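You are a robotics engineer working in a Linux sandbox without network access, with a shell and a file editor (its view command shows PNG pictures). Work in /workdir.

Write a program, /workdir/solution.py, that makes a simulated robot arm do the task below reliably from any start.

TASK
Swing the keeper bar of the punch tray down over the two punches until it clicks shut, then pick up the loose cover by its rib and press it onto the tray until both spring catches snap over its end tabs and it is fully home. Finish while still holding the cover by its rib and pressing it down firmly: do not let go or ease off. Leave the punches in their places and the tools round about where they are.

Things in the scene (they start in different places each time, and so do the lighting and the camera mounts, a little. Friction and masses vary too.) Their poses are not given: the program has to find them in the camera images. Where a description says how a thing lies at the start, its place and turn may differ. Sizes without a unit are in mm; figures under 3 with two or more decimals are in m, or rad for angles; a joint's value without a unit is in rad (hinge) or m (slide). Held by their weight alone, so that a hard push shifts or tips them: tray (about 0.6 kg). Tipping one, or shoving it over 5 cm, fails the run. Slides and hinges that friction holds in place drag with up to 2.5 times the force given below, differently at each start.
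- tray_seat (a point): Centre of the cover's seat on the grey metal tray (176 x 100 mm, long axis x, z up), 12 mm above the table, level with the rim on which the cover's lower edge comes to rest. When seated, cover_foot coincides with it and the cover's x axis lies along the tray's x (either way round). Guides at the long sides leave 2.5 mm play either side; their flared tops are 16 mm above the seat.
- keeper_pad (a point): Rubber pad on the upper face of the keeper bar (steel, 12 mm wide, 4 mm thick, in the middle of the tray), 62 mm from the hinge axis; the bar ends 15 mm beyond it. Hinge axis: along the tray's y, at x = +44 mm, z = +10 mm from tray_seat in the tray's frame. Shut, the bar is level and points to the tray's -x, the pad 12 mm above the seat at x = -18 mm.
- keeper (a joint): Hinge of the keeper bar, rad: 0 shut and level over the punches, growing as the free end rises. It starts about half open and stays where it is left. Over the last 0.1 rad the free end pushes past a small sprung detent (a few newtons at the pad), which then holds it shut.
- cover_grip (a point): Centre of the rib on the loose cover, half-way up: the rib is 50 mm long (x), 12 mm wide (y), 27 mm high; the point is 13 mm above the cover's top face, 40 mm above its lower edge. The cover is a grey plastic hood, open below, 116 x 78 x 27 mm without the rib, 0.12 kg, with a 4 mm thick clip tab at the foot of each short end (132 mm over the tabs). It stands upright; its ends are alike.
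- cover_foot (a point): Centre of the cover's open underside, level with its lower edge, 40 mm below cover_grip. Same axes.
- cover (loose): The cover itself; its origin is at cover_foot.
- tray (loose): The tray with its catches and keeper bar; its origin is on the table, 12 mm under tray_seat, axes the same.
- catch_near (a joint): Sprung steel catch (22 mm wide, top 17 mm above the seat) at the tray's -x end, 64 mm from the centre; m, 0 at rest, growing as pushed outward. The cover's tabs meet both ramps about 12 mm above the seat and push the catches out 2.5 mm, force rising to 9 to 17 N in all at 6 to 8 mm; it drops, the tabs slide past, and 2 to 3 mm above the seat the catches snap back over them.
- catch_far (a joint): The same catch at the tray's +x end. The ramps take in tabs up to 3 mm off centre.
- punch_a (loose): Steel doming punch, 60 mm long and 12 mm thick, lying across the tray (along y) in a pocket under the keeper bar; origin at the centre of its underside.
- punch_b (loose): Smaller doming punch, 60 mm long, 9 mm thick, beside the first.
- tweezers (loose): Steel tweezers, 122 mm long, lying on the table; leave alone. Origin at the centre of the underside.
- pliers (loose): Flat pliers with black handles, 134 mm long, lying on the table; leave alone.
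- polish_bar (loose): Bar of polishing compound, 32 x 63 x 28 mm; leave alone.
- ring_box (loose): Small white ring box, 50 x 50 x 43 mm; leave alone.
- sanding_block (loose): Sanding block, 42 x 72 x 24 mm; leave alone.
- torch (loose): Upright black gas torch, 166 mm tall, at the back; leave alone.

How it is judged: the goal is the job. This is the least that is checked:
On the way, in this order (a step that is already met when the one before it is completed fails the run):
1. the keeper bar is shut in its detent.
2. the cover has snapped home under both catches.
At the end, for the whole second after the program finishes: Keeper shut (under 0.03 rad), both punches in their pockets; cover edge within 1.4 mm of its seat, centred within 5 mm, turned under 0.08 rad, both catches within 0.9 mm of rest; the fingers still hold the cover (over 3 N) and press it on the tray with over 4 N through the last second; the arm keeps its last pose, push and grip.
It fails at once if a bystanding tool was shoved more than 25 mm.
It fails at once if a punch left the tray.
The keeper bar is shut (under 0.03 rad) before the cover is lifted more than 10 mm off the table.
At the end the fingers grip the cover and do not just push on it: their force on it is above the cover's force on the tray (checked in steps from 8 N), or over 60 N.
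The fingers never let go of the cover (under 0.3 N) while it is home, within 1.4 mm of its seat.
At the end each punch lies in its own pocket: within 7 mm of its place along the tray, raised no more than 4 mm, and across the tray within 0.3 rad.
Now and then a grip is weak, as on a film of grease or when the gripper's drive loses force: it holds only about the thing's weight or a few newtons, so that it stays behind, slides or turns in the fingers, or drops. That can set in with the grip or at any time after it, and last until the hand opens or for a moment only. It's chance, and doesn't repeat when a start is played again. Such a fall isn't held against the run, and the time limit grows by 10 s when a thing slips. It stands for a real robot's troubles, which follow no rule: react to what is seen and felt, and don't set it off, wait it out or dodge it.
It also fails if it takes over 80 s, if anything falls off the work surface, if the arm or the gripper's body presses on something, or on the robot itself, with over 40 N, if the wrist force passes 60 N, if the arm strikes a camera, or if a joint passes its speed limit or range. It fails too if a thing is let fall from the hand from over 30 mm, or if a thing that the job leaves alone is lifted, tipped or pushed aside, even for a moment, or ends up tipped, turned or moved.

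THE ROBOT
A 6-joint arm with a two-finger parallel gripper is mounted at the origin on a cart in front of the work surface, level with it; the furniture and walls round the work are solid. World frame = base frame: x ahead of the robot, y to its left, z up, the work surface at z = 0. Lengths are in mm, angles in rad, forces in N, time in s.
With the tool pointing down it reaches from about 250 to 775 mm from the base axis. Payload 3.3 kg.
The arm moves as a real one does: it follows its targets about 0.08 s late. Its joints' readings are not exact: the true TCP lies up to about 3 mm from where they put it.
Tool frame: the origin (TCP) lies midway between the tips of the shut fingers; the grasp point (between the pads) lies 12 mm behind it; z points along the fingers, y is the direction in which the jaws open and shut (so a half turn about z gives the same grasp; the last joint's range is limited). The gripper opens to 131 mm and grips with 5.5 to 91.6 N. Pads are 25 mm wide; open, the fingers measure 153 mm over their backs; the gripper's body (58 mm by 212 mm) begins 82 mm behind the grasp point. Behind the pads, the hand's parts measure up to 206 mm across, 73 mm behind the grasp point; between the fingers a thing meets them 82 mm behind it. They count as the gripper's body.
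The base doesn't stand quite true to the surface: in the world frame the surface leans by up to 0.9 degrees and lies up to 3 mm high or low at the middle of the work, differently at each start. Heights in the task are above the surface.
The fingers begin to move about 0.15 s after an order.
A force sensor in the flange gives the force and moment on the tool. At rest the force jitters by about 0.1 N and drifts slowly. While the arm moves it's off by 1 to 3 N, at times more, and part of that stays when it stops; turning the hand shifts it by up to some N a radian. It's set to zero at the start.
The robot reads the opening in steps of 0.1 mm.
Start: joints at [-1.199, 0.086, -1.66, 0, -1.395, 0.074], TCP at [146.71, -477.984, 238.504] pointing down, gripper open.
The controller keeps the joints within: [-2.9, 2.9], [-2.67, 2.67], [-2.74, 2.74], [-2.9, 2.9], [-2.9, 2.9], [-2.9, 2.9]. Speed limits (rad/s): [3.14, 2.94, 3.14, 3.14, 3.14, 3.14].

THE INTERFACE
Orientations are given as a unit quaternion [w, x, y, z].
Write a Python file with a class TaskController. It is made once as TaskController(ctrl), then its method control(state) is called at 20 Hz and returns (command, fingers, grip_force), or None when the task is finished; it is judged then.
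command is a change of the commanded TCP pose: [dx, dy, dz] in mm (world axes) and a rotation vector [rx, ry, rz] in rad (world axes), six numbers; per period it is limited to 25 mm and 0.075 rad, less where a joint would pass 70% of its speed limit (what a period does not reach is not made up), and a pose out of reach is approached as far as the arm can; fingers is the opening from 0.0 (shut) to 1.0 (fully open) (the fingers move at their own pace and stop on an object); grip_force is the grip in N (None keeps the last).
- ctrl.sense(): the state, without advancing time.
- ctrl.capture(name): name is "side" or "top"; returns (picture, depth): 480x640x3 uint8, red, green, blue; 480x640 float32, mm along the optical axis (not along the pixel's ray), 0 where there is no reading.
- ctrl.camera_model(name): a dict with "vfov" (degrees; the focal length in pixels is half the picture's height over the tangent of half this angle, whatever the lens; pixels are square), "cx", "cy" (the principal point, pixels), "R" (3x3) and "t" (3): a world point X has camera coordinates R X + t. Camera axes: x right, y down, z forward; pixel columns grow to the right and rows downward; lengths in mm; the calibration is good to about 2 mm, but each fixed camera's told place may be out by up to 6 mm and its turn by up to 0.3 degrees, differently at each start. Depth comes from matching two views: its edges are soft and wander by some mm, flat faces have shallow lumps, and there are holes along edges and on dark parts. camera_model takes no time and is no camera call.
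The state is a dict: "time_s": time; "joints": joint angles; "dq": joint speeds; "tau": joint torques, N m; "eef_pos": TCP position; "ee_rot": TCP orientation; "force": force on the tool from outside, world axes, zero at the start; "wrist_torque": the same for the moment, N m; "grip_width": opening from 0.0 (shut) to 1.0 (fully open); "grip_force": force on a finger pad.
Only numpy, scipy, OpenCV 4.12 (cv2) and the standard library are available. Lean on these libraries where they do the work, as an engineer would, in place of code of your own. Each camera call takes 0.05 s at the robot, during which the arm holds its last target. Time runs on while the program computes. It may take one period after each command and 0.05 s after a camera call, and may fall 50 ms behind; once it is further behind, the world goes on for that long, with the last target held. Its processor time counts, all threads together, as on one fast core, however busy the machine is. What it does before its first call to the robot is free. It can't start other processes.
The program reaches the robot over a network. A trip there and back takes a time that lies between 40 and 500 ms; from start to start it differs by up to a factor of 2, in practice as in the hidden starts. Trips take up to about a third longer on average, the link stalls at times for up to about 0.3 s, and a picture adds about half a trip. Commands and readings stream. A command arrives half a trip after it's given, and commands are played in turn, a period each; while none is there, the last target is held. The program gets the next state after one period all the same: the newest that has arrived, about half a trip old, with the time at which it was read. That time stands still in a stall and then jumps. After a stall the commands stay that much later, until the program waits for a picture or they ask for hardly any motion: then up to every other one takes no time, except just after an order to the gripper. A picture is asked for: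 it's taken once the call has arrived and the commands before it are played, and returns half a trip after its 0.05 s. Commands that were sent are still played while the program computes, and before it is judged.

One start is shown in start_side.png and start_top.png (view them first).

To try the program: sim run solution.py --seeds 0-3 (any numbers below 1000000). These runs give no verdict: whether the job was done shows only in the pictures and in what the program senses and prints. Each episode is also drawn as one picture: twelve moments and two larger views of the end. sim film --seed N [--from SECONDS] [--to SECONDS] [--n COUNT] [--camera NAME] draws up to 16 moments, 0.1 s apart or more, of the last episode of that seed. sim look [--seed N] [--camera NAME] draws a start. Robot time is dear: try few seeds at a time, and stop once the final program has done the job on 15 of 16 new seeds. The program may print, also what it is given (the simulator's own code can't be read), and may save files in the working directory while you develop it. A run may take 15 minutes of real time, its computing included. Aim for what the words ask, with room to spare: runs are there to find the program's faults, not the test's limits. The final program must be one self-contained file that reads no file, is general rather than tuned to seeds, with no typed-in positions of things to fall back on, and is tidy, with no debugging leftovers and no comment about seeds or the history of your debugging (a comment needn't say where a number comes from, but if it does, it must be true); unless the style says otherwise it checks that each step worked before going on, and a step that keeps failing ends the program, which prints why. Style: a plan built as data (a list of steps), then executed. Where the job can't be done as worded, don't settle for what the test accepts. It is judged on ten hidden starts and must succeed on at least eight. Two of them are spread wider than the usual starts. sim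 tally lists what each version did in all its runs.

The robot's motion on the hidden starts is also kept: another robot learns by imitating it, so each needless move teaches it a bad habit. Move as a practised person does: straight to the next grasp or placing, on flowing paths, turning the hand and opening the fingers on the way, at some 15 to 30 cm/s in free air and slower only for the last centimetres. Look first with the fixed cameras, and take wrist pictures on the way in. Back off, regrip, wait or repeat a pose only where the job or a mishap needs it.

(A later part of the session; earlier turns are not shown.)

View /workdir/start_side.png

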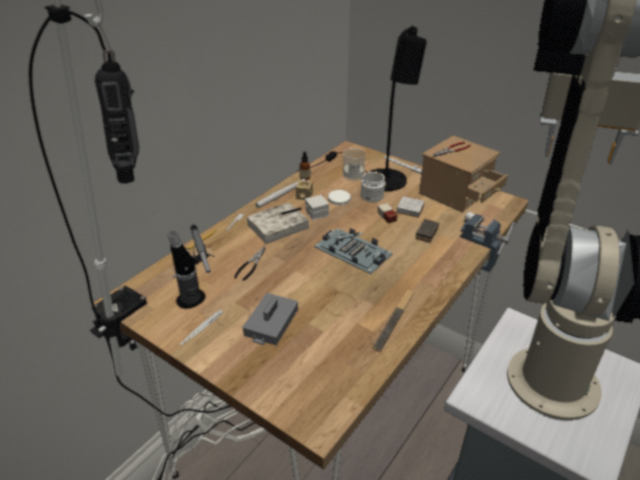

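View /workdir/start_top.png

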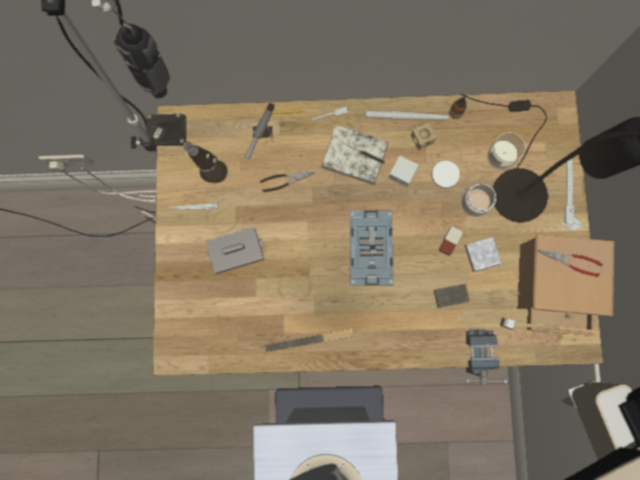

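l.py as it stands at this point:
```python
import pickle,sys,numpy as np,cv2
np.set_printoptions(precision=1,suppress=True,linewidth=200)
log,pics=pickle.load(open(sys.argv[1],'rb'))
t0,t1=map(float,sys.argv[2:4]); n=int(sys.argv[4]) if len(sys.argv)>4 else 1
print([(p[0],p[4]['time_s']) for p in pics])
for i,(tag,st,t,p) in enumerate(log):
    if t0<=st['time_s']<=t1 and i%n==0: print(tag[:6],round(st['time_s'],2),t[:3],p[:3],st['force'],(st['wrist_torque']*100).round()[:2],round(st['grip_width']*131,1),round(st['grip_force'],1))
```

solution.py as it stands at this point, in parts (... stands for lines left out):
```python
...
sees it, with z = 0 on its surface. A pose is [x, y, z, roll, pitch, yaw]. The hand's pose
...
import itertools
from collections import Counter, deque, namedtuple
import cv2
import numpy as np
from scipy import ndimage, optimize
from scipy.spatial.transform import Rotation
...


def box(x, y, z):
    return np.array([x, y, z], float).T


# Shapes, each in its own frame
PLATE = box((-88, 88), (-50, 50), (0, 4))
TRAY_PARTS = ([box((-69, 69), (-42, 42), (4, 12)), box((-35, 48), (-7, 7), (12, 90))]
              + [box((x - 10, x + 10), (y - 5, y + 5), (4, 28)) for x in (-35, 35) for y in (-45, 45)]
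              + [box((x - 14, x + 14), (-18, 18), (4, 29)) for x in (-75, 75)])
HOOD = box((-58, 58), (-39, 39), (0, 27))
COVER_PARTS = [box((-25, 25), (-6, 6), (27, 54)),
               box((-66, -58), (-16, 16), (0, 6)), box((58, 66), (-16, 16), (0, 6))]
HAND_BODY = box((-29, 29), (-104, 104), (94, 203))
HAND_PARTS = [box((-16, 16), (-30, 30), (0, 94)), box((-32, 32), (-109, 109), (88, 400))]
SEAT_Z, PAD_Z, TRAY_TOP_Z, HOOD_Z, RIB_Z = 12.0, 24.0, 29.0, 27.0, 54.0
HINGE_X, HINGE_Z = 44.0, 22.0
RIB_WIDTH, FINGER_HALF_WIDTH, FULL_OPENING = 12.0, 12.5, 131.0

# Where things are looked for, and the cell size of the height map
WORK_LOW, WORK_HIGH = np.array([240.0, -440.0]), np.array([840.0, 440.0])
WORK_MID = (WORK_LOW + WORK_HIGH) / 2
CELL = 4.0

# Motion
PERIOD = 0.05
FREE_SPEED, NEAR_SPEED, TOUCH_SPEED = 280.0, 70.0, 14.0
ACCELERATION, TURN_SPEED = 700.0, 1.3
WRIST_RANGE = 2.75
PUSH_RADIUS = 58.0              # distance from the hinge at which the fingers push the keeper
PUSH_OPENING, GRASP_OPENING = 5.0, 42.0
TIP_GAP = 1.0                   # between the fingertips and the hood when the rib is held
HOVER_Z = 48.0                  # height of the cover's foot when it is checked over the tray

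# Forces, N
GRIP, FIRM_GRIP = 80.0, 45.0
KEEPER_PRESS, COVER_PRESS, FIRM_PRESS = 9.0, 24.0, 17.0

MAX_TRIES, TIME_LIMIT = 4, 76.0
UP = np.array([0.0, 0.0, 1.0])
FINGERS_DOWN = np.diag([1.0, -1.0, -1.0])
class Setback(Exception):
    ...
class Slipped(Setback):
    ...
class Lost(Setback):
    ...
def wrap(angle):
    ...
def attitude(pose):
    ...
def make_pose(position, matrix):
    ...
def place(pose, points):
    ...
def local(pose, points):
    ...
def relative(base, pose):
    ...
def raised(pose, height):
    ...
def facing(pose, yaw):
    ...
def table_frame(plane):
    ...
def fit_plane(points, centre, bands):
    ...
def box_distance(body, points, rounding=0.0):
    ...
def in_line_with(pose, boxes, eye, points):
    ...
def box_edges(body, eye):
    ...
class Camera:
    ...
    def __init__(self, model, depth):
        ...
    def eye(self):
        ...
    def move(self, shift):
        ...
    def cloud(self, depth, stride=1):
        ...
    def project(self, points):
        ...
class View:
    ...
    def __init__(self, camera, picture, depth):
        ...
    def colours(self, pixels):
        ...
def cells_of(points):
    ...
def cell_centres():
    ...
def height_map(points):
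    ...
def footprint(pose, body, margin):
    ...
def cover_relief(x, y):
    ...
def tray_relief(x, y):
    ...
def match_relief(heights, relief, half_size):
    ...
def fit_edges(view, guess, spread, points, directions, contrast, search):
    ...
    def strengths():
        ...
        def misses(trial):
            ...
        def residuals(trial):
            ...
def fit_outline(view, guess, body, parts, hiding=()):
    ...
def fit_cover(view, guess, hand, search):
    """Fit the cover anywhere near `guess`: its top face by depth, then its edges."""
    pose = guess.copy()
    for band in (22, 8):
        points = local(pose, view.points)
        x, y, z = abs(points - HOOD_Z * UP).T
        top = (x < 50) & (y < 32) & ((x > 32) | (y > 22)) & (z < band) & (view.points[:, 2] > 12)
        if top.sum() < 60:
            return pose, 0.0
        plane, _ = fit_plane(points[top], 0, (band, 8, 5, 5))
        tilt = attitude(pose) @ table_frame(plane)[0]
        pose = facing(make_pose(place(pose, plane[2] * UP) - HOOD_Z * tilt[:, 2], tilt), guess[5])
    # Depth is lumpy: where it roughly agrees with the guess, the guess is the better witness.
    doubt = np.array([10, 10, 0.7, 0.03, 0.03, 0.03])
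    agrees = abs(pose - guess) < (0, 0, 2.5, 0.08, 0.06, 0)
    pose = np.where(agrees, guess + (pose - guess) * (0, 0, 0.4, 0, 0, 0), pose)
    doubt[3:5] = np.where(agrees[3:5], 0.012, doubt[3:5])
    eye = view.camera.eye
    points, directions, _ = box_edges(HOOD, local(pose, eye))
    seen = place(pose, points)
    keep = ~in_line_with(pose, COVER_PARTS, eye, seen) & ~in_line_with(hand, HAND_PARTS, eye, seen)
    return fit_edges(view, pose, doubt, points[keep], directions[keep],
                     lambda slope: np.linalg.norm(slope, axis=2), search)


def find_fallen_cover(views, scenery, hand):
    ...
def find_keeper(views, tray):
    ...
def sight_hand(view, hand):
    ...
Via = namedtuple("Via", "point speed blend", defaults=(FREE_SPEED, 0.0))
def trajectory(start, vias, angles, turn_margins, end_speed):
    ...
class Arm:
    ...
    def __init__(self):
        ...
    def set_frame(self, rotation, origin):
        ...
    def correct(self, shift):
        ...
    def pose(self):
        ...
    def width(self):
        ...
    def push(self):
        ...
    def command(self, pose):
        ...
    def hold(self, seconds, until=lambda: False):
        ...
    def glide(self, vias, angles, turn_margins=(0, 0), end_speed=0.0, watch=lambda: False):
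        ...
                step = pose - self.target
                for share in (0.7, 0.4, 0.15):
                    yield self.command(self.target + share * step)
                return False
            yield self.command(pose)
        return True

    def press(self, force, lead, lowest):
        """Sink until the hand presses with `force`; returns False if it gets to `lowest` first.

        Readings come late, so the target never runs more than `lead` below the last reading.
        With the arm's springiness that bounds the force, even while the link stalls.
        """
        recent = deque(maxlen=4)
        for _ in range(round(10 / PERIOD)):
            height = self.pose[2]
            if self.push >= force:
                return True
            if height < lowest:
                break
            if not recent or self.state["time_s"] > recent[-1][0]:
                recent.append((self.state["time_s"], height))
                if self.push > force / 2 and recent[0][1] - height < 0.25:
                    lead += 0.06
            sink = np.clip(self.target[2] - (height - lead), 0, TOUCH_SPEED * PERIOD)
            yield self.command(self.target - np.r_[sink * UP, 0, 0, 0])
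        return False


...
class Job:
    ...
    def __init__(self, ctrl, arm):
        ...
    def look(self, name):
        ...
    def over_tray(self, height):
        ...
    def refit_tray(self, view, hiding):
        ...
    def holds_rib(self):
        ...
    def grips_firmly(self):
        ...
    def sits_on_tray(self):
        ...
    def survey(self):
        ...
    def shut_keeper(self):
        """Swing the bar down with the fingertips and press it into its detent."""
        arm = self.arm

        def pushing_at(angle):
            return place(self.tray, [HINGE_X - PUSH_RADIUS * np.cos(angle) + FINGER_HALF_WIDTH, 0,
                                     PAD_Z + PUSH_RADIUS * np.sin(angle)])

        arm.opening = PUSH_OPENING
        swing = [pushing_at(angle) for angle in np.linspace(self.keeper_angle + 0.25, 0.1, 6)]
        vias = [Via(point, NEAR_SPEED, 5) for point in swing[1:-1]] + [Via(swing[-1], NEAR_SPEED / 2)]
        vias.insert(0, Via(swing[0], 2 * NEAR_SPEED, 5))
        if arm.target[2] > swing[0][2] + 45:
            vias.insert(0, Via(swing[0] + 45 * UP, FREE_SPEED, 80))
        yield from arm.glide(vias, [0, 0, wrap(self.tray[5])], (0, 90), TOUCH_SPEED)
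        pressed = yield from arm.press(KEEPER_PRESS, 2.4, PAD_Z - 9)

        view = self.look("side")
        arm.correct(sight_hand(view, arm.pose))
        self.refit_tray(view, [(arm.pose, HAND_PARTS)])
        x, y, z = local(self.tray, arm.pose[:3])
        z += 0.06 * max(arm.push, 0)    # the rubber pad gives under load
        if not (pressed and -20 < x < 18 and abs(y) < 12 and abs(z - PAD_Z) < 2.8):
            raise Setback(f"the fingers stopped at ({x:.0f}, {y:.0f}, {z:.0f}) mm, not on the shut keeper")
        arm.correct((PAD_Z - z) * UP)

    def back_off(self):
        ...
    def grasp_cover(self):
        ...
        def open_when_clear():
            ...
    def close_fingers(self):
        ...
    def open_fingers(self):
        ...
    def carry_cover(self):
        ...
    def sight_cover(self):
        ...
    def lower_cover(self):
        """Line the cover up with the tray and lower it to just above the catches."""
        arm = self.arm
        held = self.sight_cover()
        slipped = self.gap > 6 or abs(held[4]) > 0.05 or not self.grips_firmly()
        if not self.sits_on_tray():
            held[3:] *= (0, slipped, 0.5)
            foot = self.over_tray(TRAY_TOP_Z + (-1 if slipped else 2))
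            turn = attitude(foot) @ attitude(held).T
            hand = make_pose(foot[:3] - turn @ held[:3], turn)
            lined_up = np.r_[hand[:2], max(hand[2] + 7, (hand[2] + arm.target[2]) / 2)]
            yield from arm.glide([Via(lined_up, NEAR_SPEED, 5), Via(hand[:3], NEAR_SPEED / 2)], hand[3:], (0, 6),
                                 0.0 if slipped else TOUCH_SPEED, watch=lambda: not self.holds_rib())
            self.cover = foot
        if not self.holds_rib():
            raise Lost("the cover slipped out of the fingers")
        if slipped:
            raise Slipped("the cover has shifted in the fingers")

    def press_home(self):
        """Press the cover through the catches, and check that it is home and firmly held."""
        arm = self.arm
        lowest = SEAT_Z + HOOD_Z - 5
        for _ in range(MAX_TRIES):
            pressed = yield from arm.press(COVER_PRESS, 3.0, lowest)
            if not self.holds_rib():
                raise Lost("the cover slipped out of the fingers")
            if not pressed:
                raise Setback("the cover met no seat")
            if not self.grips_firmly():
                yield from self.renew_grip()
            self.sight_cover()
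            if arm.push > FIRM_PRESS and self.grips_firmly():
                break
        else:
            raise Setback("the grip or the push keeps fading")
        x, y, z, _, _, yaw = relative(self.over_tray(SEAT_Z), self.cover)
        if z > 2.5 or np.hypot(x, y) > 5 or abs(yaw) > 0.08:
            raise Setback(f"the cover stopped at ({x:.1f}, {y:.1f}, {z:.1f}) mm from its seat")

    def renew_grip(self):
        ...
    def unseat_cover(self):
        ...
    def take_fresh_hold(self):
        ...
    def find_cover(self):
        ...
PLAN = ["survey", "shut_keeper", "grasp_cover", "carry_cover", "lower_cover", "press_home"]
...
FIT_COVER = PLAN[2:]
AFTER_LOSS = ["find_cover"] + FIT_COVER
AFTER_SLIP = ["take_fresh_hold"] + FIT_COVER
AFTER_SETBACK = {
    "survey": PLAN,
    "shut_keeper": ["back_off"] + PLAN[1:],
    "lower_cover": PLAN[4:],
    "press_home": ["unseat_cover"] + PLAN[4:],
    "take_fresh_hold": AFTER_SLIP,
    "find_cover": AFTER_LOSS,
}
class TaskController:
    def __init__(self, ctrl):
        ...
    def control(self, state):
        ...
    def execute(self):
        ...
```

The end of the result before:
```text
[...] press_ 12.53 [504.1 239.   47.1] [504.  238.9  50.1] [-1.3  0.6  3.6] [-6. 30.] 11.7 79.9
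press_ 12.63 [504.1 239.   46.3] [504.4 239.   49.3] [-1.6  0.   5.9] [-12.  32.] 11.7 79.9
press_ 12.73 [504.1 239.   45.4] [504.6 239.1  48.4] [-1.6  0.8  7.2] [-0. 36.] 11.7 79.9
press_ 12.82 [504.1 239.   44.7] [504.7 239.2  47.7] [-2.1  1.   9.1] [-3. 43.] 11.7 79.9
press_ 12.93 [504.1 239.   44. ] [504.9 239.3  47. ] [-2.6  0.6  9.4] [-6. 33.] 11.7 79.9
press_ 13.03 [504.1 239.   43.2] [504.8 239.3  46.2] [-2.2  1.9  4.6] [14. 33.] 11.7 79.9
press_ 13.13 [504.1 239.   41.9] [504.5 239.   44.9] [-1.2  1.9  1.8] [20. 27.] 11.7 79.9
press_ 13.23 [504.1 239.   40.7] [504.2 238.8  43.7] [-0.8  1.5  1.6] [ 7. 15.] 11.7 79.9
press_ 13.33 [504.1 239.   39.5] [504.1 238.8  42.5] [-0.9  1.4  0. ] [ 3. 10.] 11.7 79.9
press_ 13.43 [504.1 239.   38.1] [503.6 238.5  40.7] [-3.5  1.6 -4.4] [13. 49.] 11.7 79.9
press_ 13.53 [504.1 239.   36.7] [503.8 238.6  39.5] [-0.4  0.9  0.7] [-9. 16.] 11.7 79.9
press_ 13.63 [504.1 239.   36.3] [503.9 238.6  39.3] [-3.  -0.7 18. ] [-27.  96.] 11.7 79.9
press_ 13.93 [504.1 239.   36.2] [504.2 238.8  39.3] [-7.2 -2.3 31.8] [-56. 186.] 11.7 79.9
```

```bash
cd /workdir; python3 - <<'E'
s=open('solution.py').read()
def R(a,b):
    global s
    assert s.count(a)==1,a
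    s=s.replace(a,b)
R("PLATE = box((-88, 88), (-50, 50), (0, 4))","PLATE = box((-88, 88), (-50, 50), (2, 6))")
s=s.replace("(4, 12))","(6, 12))").replace("(4, 28))","(6, 28))").replace("(4, 29))","(6, 29))")
R("(94, 203))","(94, 204.5))")
R("TIP_GAP = 1.0 ","TIP_GAP = 0.5 ")
R("280.0, 70.0, 14.0","280.0, 70.0, 12.0")
R("700.0, 1.3","700.0, 1.2")
R("""        Readings come late, so the target never runs more than `lead` below the last reading.
        With the arm's springiness that bounds the force, even while the link stalls.
        \"\"\"
        recent = deque(maxlen=4)
""","""        Readings come late, so beyond the first `run_in` the target never runs more than `lead`
        below the last reading. With the arm's springiness that bounds the force, even in a stall.
        \"\"\"
        recent, free_to = deque(maxlen=4), self.target[2] - run_in
""")
R("def press(self, force, lead, lowest):","def press(self, force, lead, lowest, run_in):")
R("self.target[2] - (height - lead), 0","self.target[2] - min(height - lead, free_to), 0")
R("2.4, PAD_Z - 9)","2.4, PAD_Z - 9, run_in=3)")
R("""        lowest = SEAT_Z + HOOD_Z - 5
        for _ in range(MAX_TRIES):
            pressed = yield from arm.press(COVER_PRESS, 3.0, lowest)
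""","""        for _ in range(MAX_TRIES):
            run_in = 3 if self.cover[2] > TRAY_TOP_Z else 0
            pressed = yield from arm.press(COVER_PRESS, 3.0, SEAT_Z + HOOD_Z - 5, run_in)
""")
R("(-1 if slipped else 2)","(-2 if slipped else 1)")
R("""        held = self.sight_cover()
        slipped""","""        yield from arm.hold(SETTLING)
        held = self.sight_cover()
        slipped""")
R("PERIOD = 0.05\n","PERIOD, SETTLING = 0.05, 0.2\n")
R("""    doubt = np.array([10, 10, 0.7, 0.03, 0.03, 0.03])
""","""    doubt = np.array([10, 10, 0.7, 0.03, 0.03, 0.03])
""")
open('solution.py','w').write(s)
E
cat > rel.py <<'E'
_ex = TaskController.execute
def ex2(s):
    yield from _ex(s)
    a, j = s.arm, s.job
    yield from a.glide([Via(a.pose[:3] + 2 * UP)], a.target[3:]); yield from a.hold(.6)
    a.opening = 40; yield from a.hold(.5)
    p = a.target[:3].copy()
    yield from a.glide([Via(p + 100 * UP, FREE_SPEED, 30), Via(np.array([480, -np.sign(p[1]) * 150, 180.]))], a.target[3:])
    yield from a.hold(.3)
    for n in ('top', 'side', 'top', 'side'):
        v = j.look(n); t, q = fit_outline(v, j.tray, PLATE, TRAY_PARTS, [(j.cover, [HOOD])])
        g = facing(raised(t, 12), 0)
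        pts, d, _ = box_edges(HOOD, local(g, v.camera.eye)); k = pts[:, 2] > 26
        c, q2 = fit_edges(v, g, np.array([10, 10, .01, 1e-4, 1e-4, .05]), pts[k], d[k], lambda x: np.linalg.norm(x, axis=2), 6)
        print('TRUTH', n, relative(g, c), q, q2)
TaskController.execute = ex2
E
cat solution.py devtail.py rel.py > dev.py; sim run dev.py --seeds 2-4
```

```text
seed 2: ran (26.61 s, 0.78 s of it while the program computed)
  peaks (forces smoothed over 0.04 s; joint_speed as a share of its limit): {'wrist_N': 28.55, 'joint_speed': 0.25}
  printed:
        find_keeper (array([499.925, 239.103,  -0.   ,   0.   ,   0.   ,  -0.244]), np.float64(0.72))
    survey 0.0-0.6 hand [ 148.555 -471.05   247.037   -0.01    -0.01    -1.273] push -0.1 gap 0.5 tray [499.925 239.103  -0.244]
        sight_hand [ 6.874  6.589 -0.06 ]
    shut_keeper 0.6-6.1 hand [505.872 246.061  22.842   0.001  -0.001  -0.244] push 19.3 gap 0.5 tray [500.558 238.842  -0.243]
    grasp_cover 6.1-8.9 hand [556.164 -52.596  27.647  -0.001  -0.001  -1.093] push 2.7 gap 0.5 tray [500.558 238.842  -0.243]
    carry_cover 8.9-9.6 hand [555.595 -38.977  82.247   0.005  -0.003  -1.055] push 0.3 gap 0.5 tray [500.558 238.842  -0.243]
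    carry_cover: the cover slipped out of the fingers.
        find_fallen_cover [552.12  -52.014   1.158   0.052   0.02    2.033]
        fit_cover (array([553.279, -50.262,   0.577,  -0.   ,   0.006,   2.05 ]), np.float64(0.8531073446327684))
    find_cover 9.6-10.4 hand [552.496 -27.883 126.977   0.003  -0.002  -1.033] push -0.3 gap 0.5 tray [500.558 238.842  -0.243]
    grasp_cover 10.4-11.8 hand [552.982 -51.572  28.279  -0.001  -0.006  -1.093] push 1.6 gap 0.5 tray [500.558 238.842  -0.243]
    carry_cover 11.8-12.5 hand [552.773 -38.42   81.818   0.004  -0.009  -1.056] push 0.8 gap 0.5 tray [500.558 238.842  -0.243]
    carry_cover: the cover slipped out of the fingers.
        find_fallen_cover [548.129 -51.364  -0.826   0.024   0.02    2.01 ]
        fit_cover (array([551.805, -51.079,  -0.133,   0.   ,   0.006,   2.053]), np.float64(0.8757062146892656))
    find_cover 12.5-13.4 hand [549.472 -26.557 126.643   0.002  -0.003  -1.033] push -0.3 gap 0.5 tray [500.558 238.842  -0.243]
    grasp_cover 13.4-14.8 hand [551.505 -52.235  27.572  -0.001  -0.007  -1.091] push 1.2 gap 0.5 tray [500.558 238.842  -0.243]
    carry_cover 14.8-16.7 hand [500.451 236.05   84.102   0.     -0.002  -0.244] push -0.7 gap 0.5 tray [500.558 238.842  -0.243]
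        fit_cover (array([499.778, 238.817,  49.267,  -0.005,  -0.002,  -0.233]), np.float64(0.8646616541353384))
    lower_cover 16.7-17.5 hand [502.196 239.702  64.816   0.001  -0.002  -0.247] push -0.9 gap 0.3 tray [500.54  238.81   -0.244]
        fit_cover (array([501.436, 239.216,  11.119,  -0.002,  -0.001,  -0.234]), np.float64(0.7307692307692307))
    press_home 17.5-20.2 hand [502.563 238.978  38.62    0.001  -0.002  -0.249] push 27.1 gap 0.5 tray [497.635 239.299  -0.242]
    Done: the keeper is shut and the cover is home, gripped and pressed.
    TRUTH top [ 4.961 -1.356 -0.    -0.     0.     0.002] 1.0 0.6206896551724138
    TRUTH side [ 3.389 -1.78   0.    -0.    -0.     0.001] 1.0 0.896551724137931
    TRUTH top [ 4.942 -1.365 -0.    -0.     0.     0.002] 1.0 0.6293103448275862
    TRUTH side [ 3.392 -1.732  0.    -0.    -0.     0.003] 1.0 0.896551724137931
    data/r_500_240.pkl grip 0.0 cover [501.436 239.216  11.119  -0.002  -0.001  -0.234]
seed 3: ran (20.46 s, 0.67 s of it while the program computed)
  peaks (forces smoothed over 0.04 s; joint_speed as a share of its limit): {'wrist_N': 28.29, 'joint_speed': 0.55}
  printed:
        find_keeper (array([530.095, 213.974,  -0.   ,   0.   ,   0.   ,   0.256]), np.float64(0.64))
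    survey 0.0-0.6 hand [ 150.564 -476.1    244.078   -0.014    0.006   -1.273] push 0.2 gap 0.5 tray [530.095 213.974   0.256]
        sight_hand [3.116 0.292 0.422]
    shut_keeper 0.6-6.1 hand [532.495 213.893  23.082  -0.     -0.002   0.257] push 15.3 gap 0.5 tray [530.162 213.971   0.257]
    grasp_cover 6.1-9.0 hand [449.083 -75.61   27.874   0.     -0.001   1.458] push 1.4 gap 0.5 tray [530.162 213.971   0.257]
    carry_cover 9.0-11.0 hand [528.99  206.859  84.533   0.005  -0.004   0.263] push -0.8 gap 0.5 tray [530.162 213.971   0.257]
        fit_cover (array([531.914, 213.275,  48.131,  -0.002,  -0.002,   0.26 ]), np.float64(0.8345864661654135))
    lower_cover 11.0-11.9 hand [529.694 214.199  65.393   0.001  -0.004   0.254] push -1.4 gap 1.2 tray [530.207 213.966   0.256]
        fit_cover (array([530.446, 213.645,  13.153,  -0.003,  -0.001,   0.261]), np.float64(0.9015151515151515))
    press_home 11.9-14.2 hand [528.518 213.529  41.404  -0.001  -0.001   0.255] push 27.5 gap 1.3 tray [533.297 214.687   0.259]
    Done: the keeper is shut and the cover is home, gripped and pressed.
    TRUTH top [-1.963  0.486 -0.    -0.     0.     0.009] 1.0 0.7844827586206896
    TRUTH side [-2.417 -0.659  0.    -0.    -0.     0.008] 1.0 0.9051724137931034
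    TRUTH top [-1.894  0.536 -0.    -0.     0.     0.01 ] 1.0 0.7672413793103449
    TRUTH side [-2.529 -0.654  0.    -0.    -0.     0.006] 1.0 0.896551724137931
    data/r_530_210.pkl grip 0.0 cover [530.446 213.645  13.153  -0.003  -0.001   0.261]
seed 4: ran (17.73 s, 0.68 s of it while the program computed)
  peaks (forces smoothed over 0.04 s; joint_speed as a share of its limit): {'wrist_N': 37.47, 'joint_speed': 0.25}
  printed:
        find_keeper (array([489.233,  90.159,  -0.   ,   0.   ,   0.   ,  -0.251]), np.float64(0.66))
    survey 0.0-0.6 hand [ 147.022 -481.682  234.288    0.01    -0.001   -1.273] push -0.1 gap 0.5 tray [489.233  90.159  -0.251]
        sight_hand [ 2.437  2.647 -3.303]
    shut_keeper 0.6-5.2 hand [490.462  92.973  22.807  -0.     -0.     -0.251] push 19.9 gap 0.5 tray [489.273  90.356  -0.251]
    grasp_cover 5.2-7.5 hand [593.351 -73.664  27.695  -0.     -0.     -0.069] push 2.5 gap 0.5 tray [489.273  90.356  -0.251]
    carry_cover 7.5-9.1 hand [490.906  87.643  83.913  -0.001  -0.003  -0.249] push -0.8 gap 0.5 tray [489.273  90.356  -0.251]
        fit_cover (array([489.33 ,  88.749,  49.737,  -0.001,  -0.002,  -0.24 ]), np.float64(0.8208955223880597))
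    lower_cover 9.1-9.9 hand [489.215  90.727  61.518  -0.001  -0.     -0.257] push -0.7 gap 0.0 tray [489.173  90.275  -0.251]
        fit_cover (array([489.032,  90.012,  11.914,  -0.003,  -0.001,  -0.246]), np.float64(0.8636363636363636))
    press_home 9.9-12.0 hand [489.196  91.118  38.954  -0.     -0.     -0.257] push 36.5 gap 0.0 tray [489.705  90.02   -0.249]
    Done: the keeper is shut and the cover is home, gripped and pressed.
    TRUTH top [-1.     1.228 -0.    -0.     0.     0.002] 1.0 0.6637931034482759
    TRUTH side [-0.777  0.141  0.    -0.    -0.     0.004] 1.0 0.9137931034482759
    TRUTH top [-1.041  1.288 -0.    -0.     0.     0.004] 1.0 0.6896551724137931
    TRUTH side [-0.639  0.152  0.    -0.    -0.     0.006] 1.0 0.9224137931034483
    data/r_490_90.pkl grip 0.0 cover [489.032  90.012  11.914  -0.003  -0.001  -0.246]
seed 2 drawn, picture: /workdir/pics/film_16_2.png
seed 3 drawn, picture: /workdir/pics/film_16_3.png
seed 4 drawn, picture: /workdir/pics/film_16_4.png
3 run
```

```bash
cd /workdir; cat > t10.py <<'E'
from solution import *
import pickle,sys
rows=[]
for fn in sys.argv[1:]:
    log,pics=pickle.load(open(fn,'rb')); r=[]
    for n in ('top','side'):
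        P=[p for p in pics if p[1]==n]; cam=Camera(P[0][3],P[0][2][1]); im=np.mean([p[2][0] for p in P[-2:]],0).astype('u1')
        v=View(cam,im,P[-1][2][1]); g=[l for l in log if l[0]=='press_home'][0][2]*[1,1,0,0,0,1]
        t,q=fit_outline(v,g,PLATE,TRAY_PARTS); t,q=fit_outline(v,t,PLATE,TRAY_PARTS)
        c=(cam.project(raised(t,15)[:3])-[55,45]).astype(int); S=6
        r.append(cv2.resize(cv2.convertScaleAbs(im[c[1]:c[1]+90,c[0]:c[0]+110,::-1],alpha=1.5),None,fx=S,fy=S,interpolation=cv2.INTER_CUBIC))
    rows.append(np.hstack(r))
cv2.imwrite('a.png',np.vstack(rows))
E
python3 t10.py data/r_500_240.pkl data/r_530_210.pkl data/r_490_90.pkl;  python3 l.py data/r_500_240.pkl 8.7 9.8;python3 l.py data/r_500_240.pkl 11.6 12.7 2; python3 l.py data/r_500_240.pkl 18.6 20.3; python3 l.py data/r_490_90.pkl 9.6 12.1
```

View /workdir/a.png

```text
[('survey', 0.15), ('survey', 0.3833), ('shut_keeper', 6.1333), ('find_cover', 10.2417), ('find_cover', 10.425), ('find_cover', 13.1833), ('find_cover', 13.375), ('lower_cover', 17.075), ('press_home', 20.1917), ('press_home', 24.4417), ('press_home', 24.7), ('press_home', 24.9333), ('press_home', 25.1833)]
grasp_ 8.7 [556.3 -51.8  27.5] [556.1 -52.6  27.6] [ 0.  -0.3  0.2] [-1.  3.] 41.6 0.0
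grasp_ 8.75 [556.3 -51.8  27.5] [556.1 -52.6  27.6] [-0.  -0.2  0. ] [-2.  1.] 35.6 0.0
grasp_ 8.8 [556.3 -51.8  27.5] [556.1 -52.6  27.6] [ 0.  -0.2  0.1] [0. 2.] 25.8 0.0
grasp_ 8.85 [556.3 -51.8  27.5] [556.1 -52.6  27.6] [ 0.1 -0.1  0.1] [-2.  2.] 14.8 0.0
carry_ 8.9 [556.3 -51.8  28.6] [556.2 -52.6  27.6] [ 1.1 -0.1  2.7] [-5. -1.] 11.7 79.9
carry_ 8.95 [556.3 -51.8  31. ] [556.2 -52.6  27.7] [ 0.9 -0.2  2.8] [-6. -0.] 11.7 79.9
carry_ 9.0 [556.3 -51.8  35.3] [556.2 -52.6  27.7] [ 1.  -0.2  2.8] [-8. -2.] 11.7 79.9
carry_ 9.05 [556.3 -51.8  41.4] [556.2 -52.6  27.7] [ 1.1 -0.4  2.8] [-7. -1.] 11.7 79.9
carry_ 9.1 [556.3 -51.8  49.2] [556.1 -52.6  27.6] [ 0.1 -0.2  0.6] [-8. 16.] 12.0 19.0
carry_ 9.15 [556.3 -51.6  57.3] [556.1 -52.6  28.3] [ 1.7 -0.8 -1.6] [ -1. -10.] 12.0 4.6
carry_ 9.2 [556.  -50.5  64.6] [554.6 -52.5  30.6] [ 1.1  0.5 -3. ] [-3. -3.] 12.0 3.5
carry_ 9.25 [555.5 -47.8  71.5] [552.7 -52.2  35.4] [ 0.   0.7 -2.7] [1. 3.] 12.0 3.4
carry_ 9.3 [554.6 -43.1  77.2] [552.3 -52.1  42.9] [-0.2 -0.4 -1.9] [-3.  9.] 12.0 3.4
carry_ 9.34 [553.4 -36.9  81. ] [553.1 -51.9  50.6] [0.4 0.3 0.2] [-6.  6.] 12.0 3.4
carry_ 9.4 [552.5 -32.   82.3] [554.9 -50.9  61.7] [ 0.6 -0.2  1.1] [-9. -3.] 4.4 0.0
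carry_ 9.45 [551.9 -29.2  83.1] [555.8 -48.7  70.2] [ 1.1 -0.9  1. ] [-11.  -4.] 1.5 0.0
carry_ 9.49 [551.7 -28.1  83.4] [555.8 -45.4  76.1] [ 0.9 -1.8  0.5] [-11.  -3.] 0.6 0.0
find_c 9.55 [551.7 -28.1  84.7] [555.6 -39.   82.2] [ 0.7 -0.2  0.3] [-2.  5.] 0.5 0.0
find_c 9.59 [551.7 -28.1  86.8] [556.1 -34.2  85.4] [ 0.4 -0.2  1. ] [ 7. -0.] 0.5 0.0
find_c 9.65 [551.7 -28.1  90.9] [556.  -29.3  87.1] [1.3 0.2 1.2] [ 9. -1.] 0.5 0.0
find_c 9.7 [551.7 -28.1  96.7] [554.9 -27.2  86.9] [0.8 0.4 0.3] [7. 2.] 0.5 0.0
find_c 9.75 [551.7 -28.1 104.2] [553.5 -26.8  86.5] [ 0.4  0.  -0.3] [1. 3.] 0.5 0.0
find_c 9.8 [551.7 -28.1 111.7] [552.  -26.8  86.8] [ 0.7 -0.6 -1. ] [-3. -1.] 0.8 0.0
[('survey', 0.15), ('survey', 0.3833), ('shut_keeper', 6.1333), ('find_cover', 10.2417), ('find_cover', 10.425), ('find_cover', 13.1833), ('find_cover', 13.375), ('lower_cover', 17.075), ('press_home', 20.1917), ('press_home', 24.4417), ('press_home', 24.7), ('press_home', 24.9333), ('press_home', 25.1833)]
grasp_ 11.63 [553.2 -50.1  28.1] [552.8 -51.6  28.3] [-0.   0.3 -0. ] [-0.  1.] 42.0 0.0
grasp_ 11.74 [553.2 -50.1  28.1] [553.  -51.6  28.3] [-0.1  0.1  0.1] [-1.  2.] 25.8 0.0
carry_ 11.84 [553.2 -50.1  29.1] [553.  -51.6  28.3] [0.4 0.1 1.6] [-6.  6.] 11.7 80.0
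carry_ 11.94 [553.2 -50.1  35.8] [553.  -51.3  28.3] [ 0.2 -0.7  1.7] [-17.  13.] 11.7 80.0
carry_ 12.04 [553.2 -50.1  49.5] [553.  -51.   28.3] [ 0.1 -0.8  1.5] [-16.  15.] 11.8 25.3
carry_ 12.14 [553.  -48.8  64.8] [551.5 -50.7  31.1] [ 0.5  0.4 -2.8] [-0. -1.] 12.0 6.0
carry_ 12.24 [551.6 -41.4  77.2] [549.3 -50.3  43.3] [ 0.3 -0.8 -3. ] [-3.  8.] 12.0 5.8
carry_ 12.33 [549.6 -30.3  82.3] [551.8 -49.5  60.6] [ 1.1 -0.5  0.5] [-7. -1.] 4.9 0.0
carry_ 12.44 [548.9 -26.4  83.4] [553.  -43.   77.5] [ 1.5 -1.3  1.5] [-10.  -1.] 0.5 0.0
find_c 12.53 [548.9 -26.4  86.8] [553.2 -32.7  85.6] [0.4 0.2 0.5] [8. 0.] 0.5 0.0
find_c 12.63 [548.9 -26.4  96.7] [552.4 -26.   87.1] [0.1 0.2 0.6] [10.  1.] 0.5 0.0
[('survey', 0.15), ('survey', 0.3833), ('shut_keeper', 6.1333), ('find_cover', 10.2417), ('find_cover', 10.425), ('find_cover', 13.1833), ('find_cover', 13.375), ('lower_cover', 17.075), ('press_home', 20.1917), ('press_home', 24.4417), ('press_home', 24.7), ('press_home', 24.9333), ('press_home', 25.1833)]
press_ 18.64 [502.  239.   44.8] [502.6 239.   47.8] [-1.3  1.5  7.1] [ 2. 26.] 11.7 80.0
press_ 18.69 [502.  239.   44.4] [502.6 239.   47.4] [-1.1  0.8  7.9] [-0. 28.] 11.7 80.0
press_ 18.74 [502.  239.   44.1] [502.7 239.   47.1] [-1.3  1.3  8.7] [-6. 29.] 11.7 80.0
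press_ 18.78 [502.  239.   43.9] [502.7 239.1  46.9] [-1.5  1.   9.9] [-12.  33.] 11.7 80.0
press_ 18.84 [502.  239.   43.5] [502.8 239.1  46.5] [-1.5  1.   9.8] [-6. 38.] 11.7 80.0
press_ 18.88 [502.  239.   43.2] [502.8 239.1  46.2] [-1.8  1.6  6. ] [11. 36.] 11.7 80.0
press_ 18.94 [502.  239.   42.6] [502.7 239.1  45.6] [-1.1  2.1  5. ] [13. 32.] 11.7 80.0
press_ 18.97 [502.  239.   42.3] [502.6 239.1  45.3] [-0.9  2.4  2.8] [16. 26.] 11.7 80.0
press_ 18.97 [502.  239.   42.3] [502.6 239.1  45.3] [-0.9  2.4  2.8] [16. 26.] 11.7 80.0
press_ 18.97 [502.  239.   42.3] [502.6 239.1  45.3] [-0.9  2.4  2.8] [16. 26.] 11.7 80.0
press_ 18.97 [502.  239.   42.3] [502.6 239.1  45.3] [-0.9  2.4  2.8] [16. 26.] 11.7 80.0
press_ 19.19 [502.  239.   41.7] [502.  238.8  43.4] [0.2 1.8 1.2] [14. -6.] 11.7 80.0
press_ 19.24 [502.  239.   41.1] [502.  238.8  43.4] [0.1 1.7 1.4] [13. -6.] 11.7 80.0
press_ 19.29 [502.  239.   40.5] [502.1 238.8  43.3] [-0.1  0.7  1.5] [-10.   2.] 11.7 80.0
press_ 19.34 [502. 239.  40.] [502.1 238.8  43. ] [0.2 1.1 1.4] [ 3. -2.] 11.7 80.0
press_ 19.38 [502.  239.   39.7] [502.1 238.8  42.7] [0.4 1.3 1. ] [ 5. -4.] 11.7 80.0
press_ 19.44 [502.  239.   39.3] [502.  238.8  42.3] [0.5 0.9 1.2] [-4. -2.] 11.7 80.0
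press_ 19.49 [502.  239.   38.8] [502.  238.8  41.8] [ 0.4  1.1 -0.4] [-0. -2.] 11.7 80.0
press_ 19.54 [502.  239.   38.2] [501.9 238.7  41. ] [ 1.   1.7 -3.9] [  4. -14.] 11.7 80.0
press_ 19.59 [502.  239.   37.6] [501.6 238.5  40. ] [ 2.1  0.2 -4.2] [-11. -35.] 11.7 80.0
press_ 19.64 [502. 239.  37.] [501.3 238.3  39.4] [-0.2  0.7 -1.5] [-5.  3.] 11.7 80.0
press_ 19.69 [502.  239.   36.4] [501.3 238.3  39.2] [-0.6  0.8 -1.1] [-3.  5.] 11.7 80.0
press_ 19.74 [502. 239.  36.] [501.6 238.5  39. ] [-0.3  1.  -0.8] [-4.  2.] 11.7 80.0
press_ 19.79 [502.  239.   35.7] [501.9 238.7  38.7] [-0.5  1.1  2.3] [-12.  -1.] 11.7 80.0
press_ 19.84 [502.  239.   35.7] [502.  238.7  38.7] [-3.1  0.2 17. ] [-30.  49.] 11.7 80.0
press_ 19.88 [502.  239.   35.7] [502.  238.7  38.7] [-4.6 -0.2 18.3] [-39.  75.] 11.7 80.0
press_ 19.94 [502.  239.   35.6] [502.3 238.8  38.7] [-4.7 -0.7 23.4] [-57.  88.] 11.7 80.0
press_ 20.19 [502.1 239.   36.2] [502.6 239.   38.6] [-5.3 -1.5 27.1] [-72. 107.] 11.7 80.0
[('survey', 0.1167), ('survey', 0.325), ('shut_keeper', 5.2), ('lower_cover', 9.4167), ('press_home', 11.9917), ('press_home', 15.675), ('press_home', 15.8833), ('press_home', 16.0833), ('press_home', 16.3333)]
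lower_ 9.63 [489.3  91.3  65.1] [489.6  90.   76. ] [ 2.3 -0.9 -0.3] [-5. -3.] 11.7 80.0
lower_ 9.68 [489.3  91.4  61.9] [490.2  90.2  75.1] [ 2.4 -1.   0.5] [-2. -7.] 11.7 80.0
lower_ 9.73 [489.3  91.4  60. ] [490.7  90.4  72.8] [ 2.4 -1.3  0.1] [-3. -9.] 11.7 80.0
lower_ 9.78 [489.3  91.4  58.3] [490.6  90.7  69.2] [ 2.7 -1.2  0. ] [-1. -9.] 11.7 80.0
lower_ 9.83 [489.3  91.4  56.9] [490.   90.7  65.2] [ 2.8 -0.9 -1.4] [-1. -8.] 11.7 80.0
press_ 9.88 [489.3  91.4  56.3] [489.2  90.7  61.5] [ 1.3 -1.4 -0.7] [-2. -6.] 11.7 80.0
press_ 9.93 [489.3  91.4  55.7] [488.7  90.7  58.9] [ 2.3 -1.3 -1.3] [-2. -4.] 11.7 80.0
press_ 9.98 [489.3  91.4  55.1] [488.6  90.8  57.2] [ 2.5 -1.7 -1.1] [-2. -7.] 11.7 80.0
press_ 10.03 [489.3  91.4  54.5] [488.8  90.9  56.3] [ 1.8 -0.9 -1.6] [-2. -7.] 11.7 80.0
press_ 10.08 [489.3  91.4  53.9] [489.   91.   55.9] [ 1.9 -0.4 -1.4] [-1. -6.] 11.7 80.0
press_ 10.13 [489.3  91.4  53.3] [489.3  91.1  55.8] [ 2.  -0.9 -0.9] [-3. -7.] 11.7 80.0
press_ 10.18 [489.3  91.4  52.7] [489.5  91.2  55.6] [ 2.1 -0.6 -0.6] [-1. -7.] 11.7 80.0
press_ 10.23 [489.3  91.4  52.2] [489.7  91.2  55.2] [ 2.2 -0.2 -0.9] [-2. -6.] 11.7 80.0
press_ 10.28 [489.3  91.4  51.6] [489.7  91.3  54.6] [ 2.1 -1.  -0.8] [-2. -6.] 11.7 80.0
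press_ 10.33 [489.3  91.4  51. ] [489.6  91.3  53.9] [ 1.5 -1.1 -0.9] [-2. -6.] 11.7 80.0
press_ 10.38 [489.3  91.4  50.4] [489.5  91.2  53.2] [ 2.2 -0.9 -1. ] [-4. -6.] 11.7 80.0
press_ 10.43 [489.3  91.4  49.8] [489.4  91.2  52.6] [ 1.6 -0.8 -0.9] [-2. -6.] 11.7 80.0
press_ 10.48 [489.3  91.4  49.2] [489.4  91.2  52. ] [ 2.  -1.  -0.8] [-4. -6.] 11.7 80.0
press_ 10.53 [489.3  91.4  48.6] [489.4  91.2  51.4] [ 1.9 -1.  -0.8] [-3. -5.] 11.7 80.0
press_ 10.58 [489.3  91.4  48. ] [489.4  91.2  50.8] [ 2.8 -1.  -0.7] [ -6. -16.] 11.7 80.0
press_ 10.63 [489.3  91.4  47.4] [489.7  91.3  50.3] [ 3.  -1.4  0. ] [-11. -28.] 11.7 80.0
press_ 10.68 [489.3  91.4  46.8] [489.8  91.3  49.8] [ 1.9 -0.9  4.9] [-4. -5.] 11.7 80.0
press_ 10.73 [489.3  91.4  46.5] [489.9  91.3  49.5] [ 2.1 -1.4  5.1] [-10.  -1.] 11.7 80.0
press_ 10.78 [489.3  91.4  46. ] [490.   91.4  49. ] [ 1.6 -1.1  5.5] [-4.  3.] 11.7 80.0
press_ 10.83 [489.3  91.4  45.5] [490.   91.4  48.5] [ 2.  -0.9  6.5] [-3.  3.] 11.7 80.0
press_ 10.88 [489.3  91.4  45. ] [490.   91.4  48. ] [ 1.3 -0.6  7.3] [-1.  3.] 11.7 80.0
press_ 10.93 [489.3  91.4  44.6] [490.   91.4  47.6] [ 1.8 -0.3  8.1] [-2.  7.] 11.7 80.0
press_ 10.98 [489.3  91.4  44.3] [490.1  91.4  47.3] [ 1.7 -0.6  9.3] [-7. 11.] 11.7 80.0
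press_ 11.03 [489.3  91.4  43.9] [490.2  91.4  46.9] [ 1.3 -0.8 10.9] [-12.  11.] 11.7 80.0
press_ 11.08 [489.3  91.4  43.5] [490.3  91.4  46.5] [ 1.  -0.3  9.2] [-5.  2.] 11.7 80.0
press_ 11.13 [489.3  91.4  43. ] [490.2  91.4  46. ] [0.6 0.2 5.8] [9. 6.] 11.7 80.0
press_ 11.18 [489.3  91.4  42.4] [490.   91.4  45.4] [ 1.8 -0.3  2.9] [14.  1.] 11.7 80.0
press_ 11.23 [489.3  91.4  41.8] [489.7  91.3  44.7] [ 2.  -0.2  2.2] [12. -5.] 11.7 80.0
press_ 11.28 [489.3  91.4  41.2] [489.6  91.3  44. ] [ 2.2 -0.6  2. ] [  4. -13.] 11.7 80.0
press_ 11.33 [489.3  91.4  40.6] [489.5  91.2  43.4] [ 2.5 -0.9  1.7] [ -1. -17.] 11.7 80.0
press_ 11.38 [489.3  91.4  40. ] [489.5  91.2  42.8] [ 2.1 -0.3  2.1] [ -3. -17.] 11.7 80.0
press_ 11.43 [489.3  91.4  39.4] [489.5  91.2  42.2] [ 2.6 -0.6  0.3] [ -3. -23.] 11.7 80.0
press_ 11.48 [489.3  91.4  38.8] [489.3  91.2  41.4] [ 3.3 -0.1 -3.8] [  1. -31.] 11.7 80.0
press_ 11.53 [489.3  91.4  38.2] [488.8  91.1  40.4] [-0.7  0.7 -5.1] [17. 55.] 11.7 80.0
press_ 11.58 [489.3  91.4  37.6] [488.4  90.9  39.6] [ 1.9 -0.7 -1.7] [-1. -3.] 11.7 80.0
press_ 11.63 [489.3  91.4  37. ] [488.6  91.   39.1] [ 2.4 -1.  -1.5] [-3. -8.] 11.7 80.0
press_ 11.68 [489.3  91.4  36.4] [488.9  91.   39. ] [-0.3 -0.8 14.8] [ 0. 57.] 11.7 80.0
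press_ 11.73 [489.3  91.4  36. ] [488.9  91.   39. ] [-1.1 -0.9 16.6] [-2. 79.] 11.7 80.0
press_ 11.78 [489.3  91.4  35.9] [489.1  91.1  39. ] [-1.8 -1.6 20.3] [-13.  98.] 11.7 80.0
press_ 11.99 [489.3  91.4  36.6] [489.2  91.1  39. ] [-6.2 -1.6 36.5] [-17. 193.] 11.7 80.0
```

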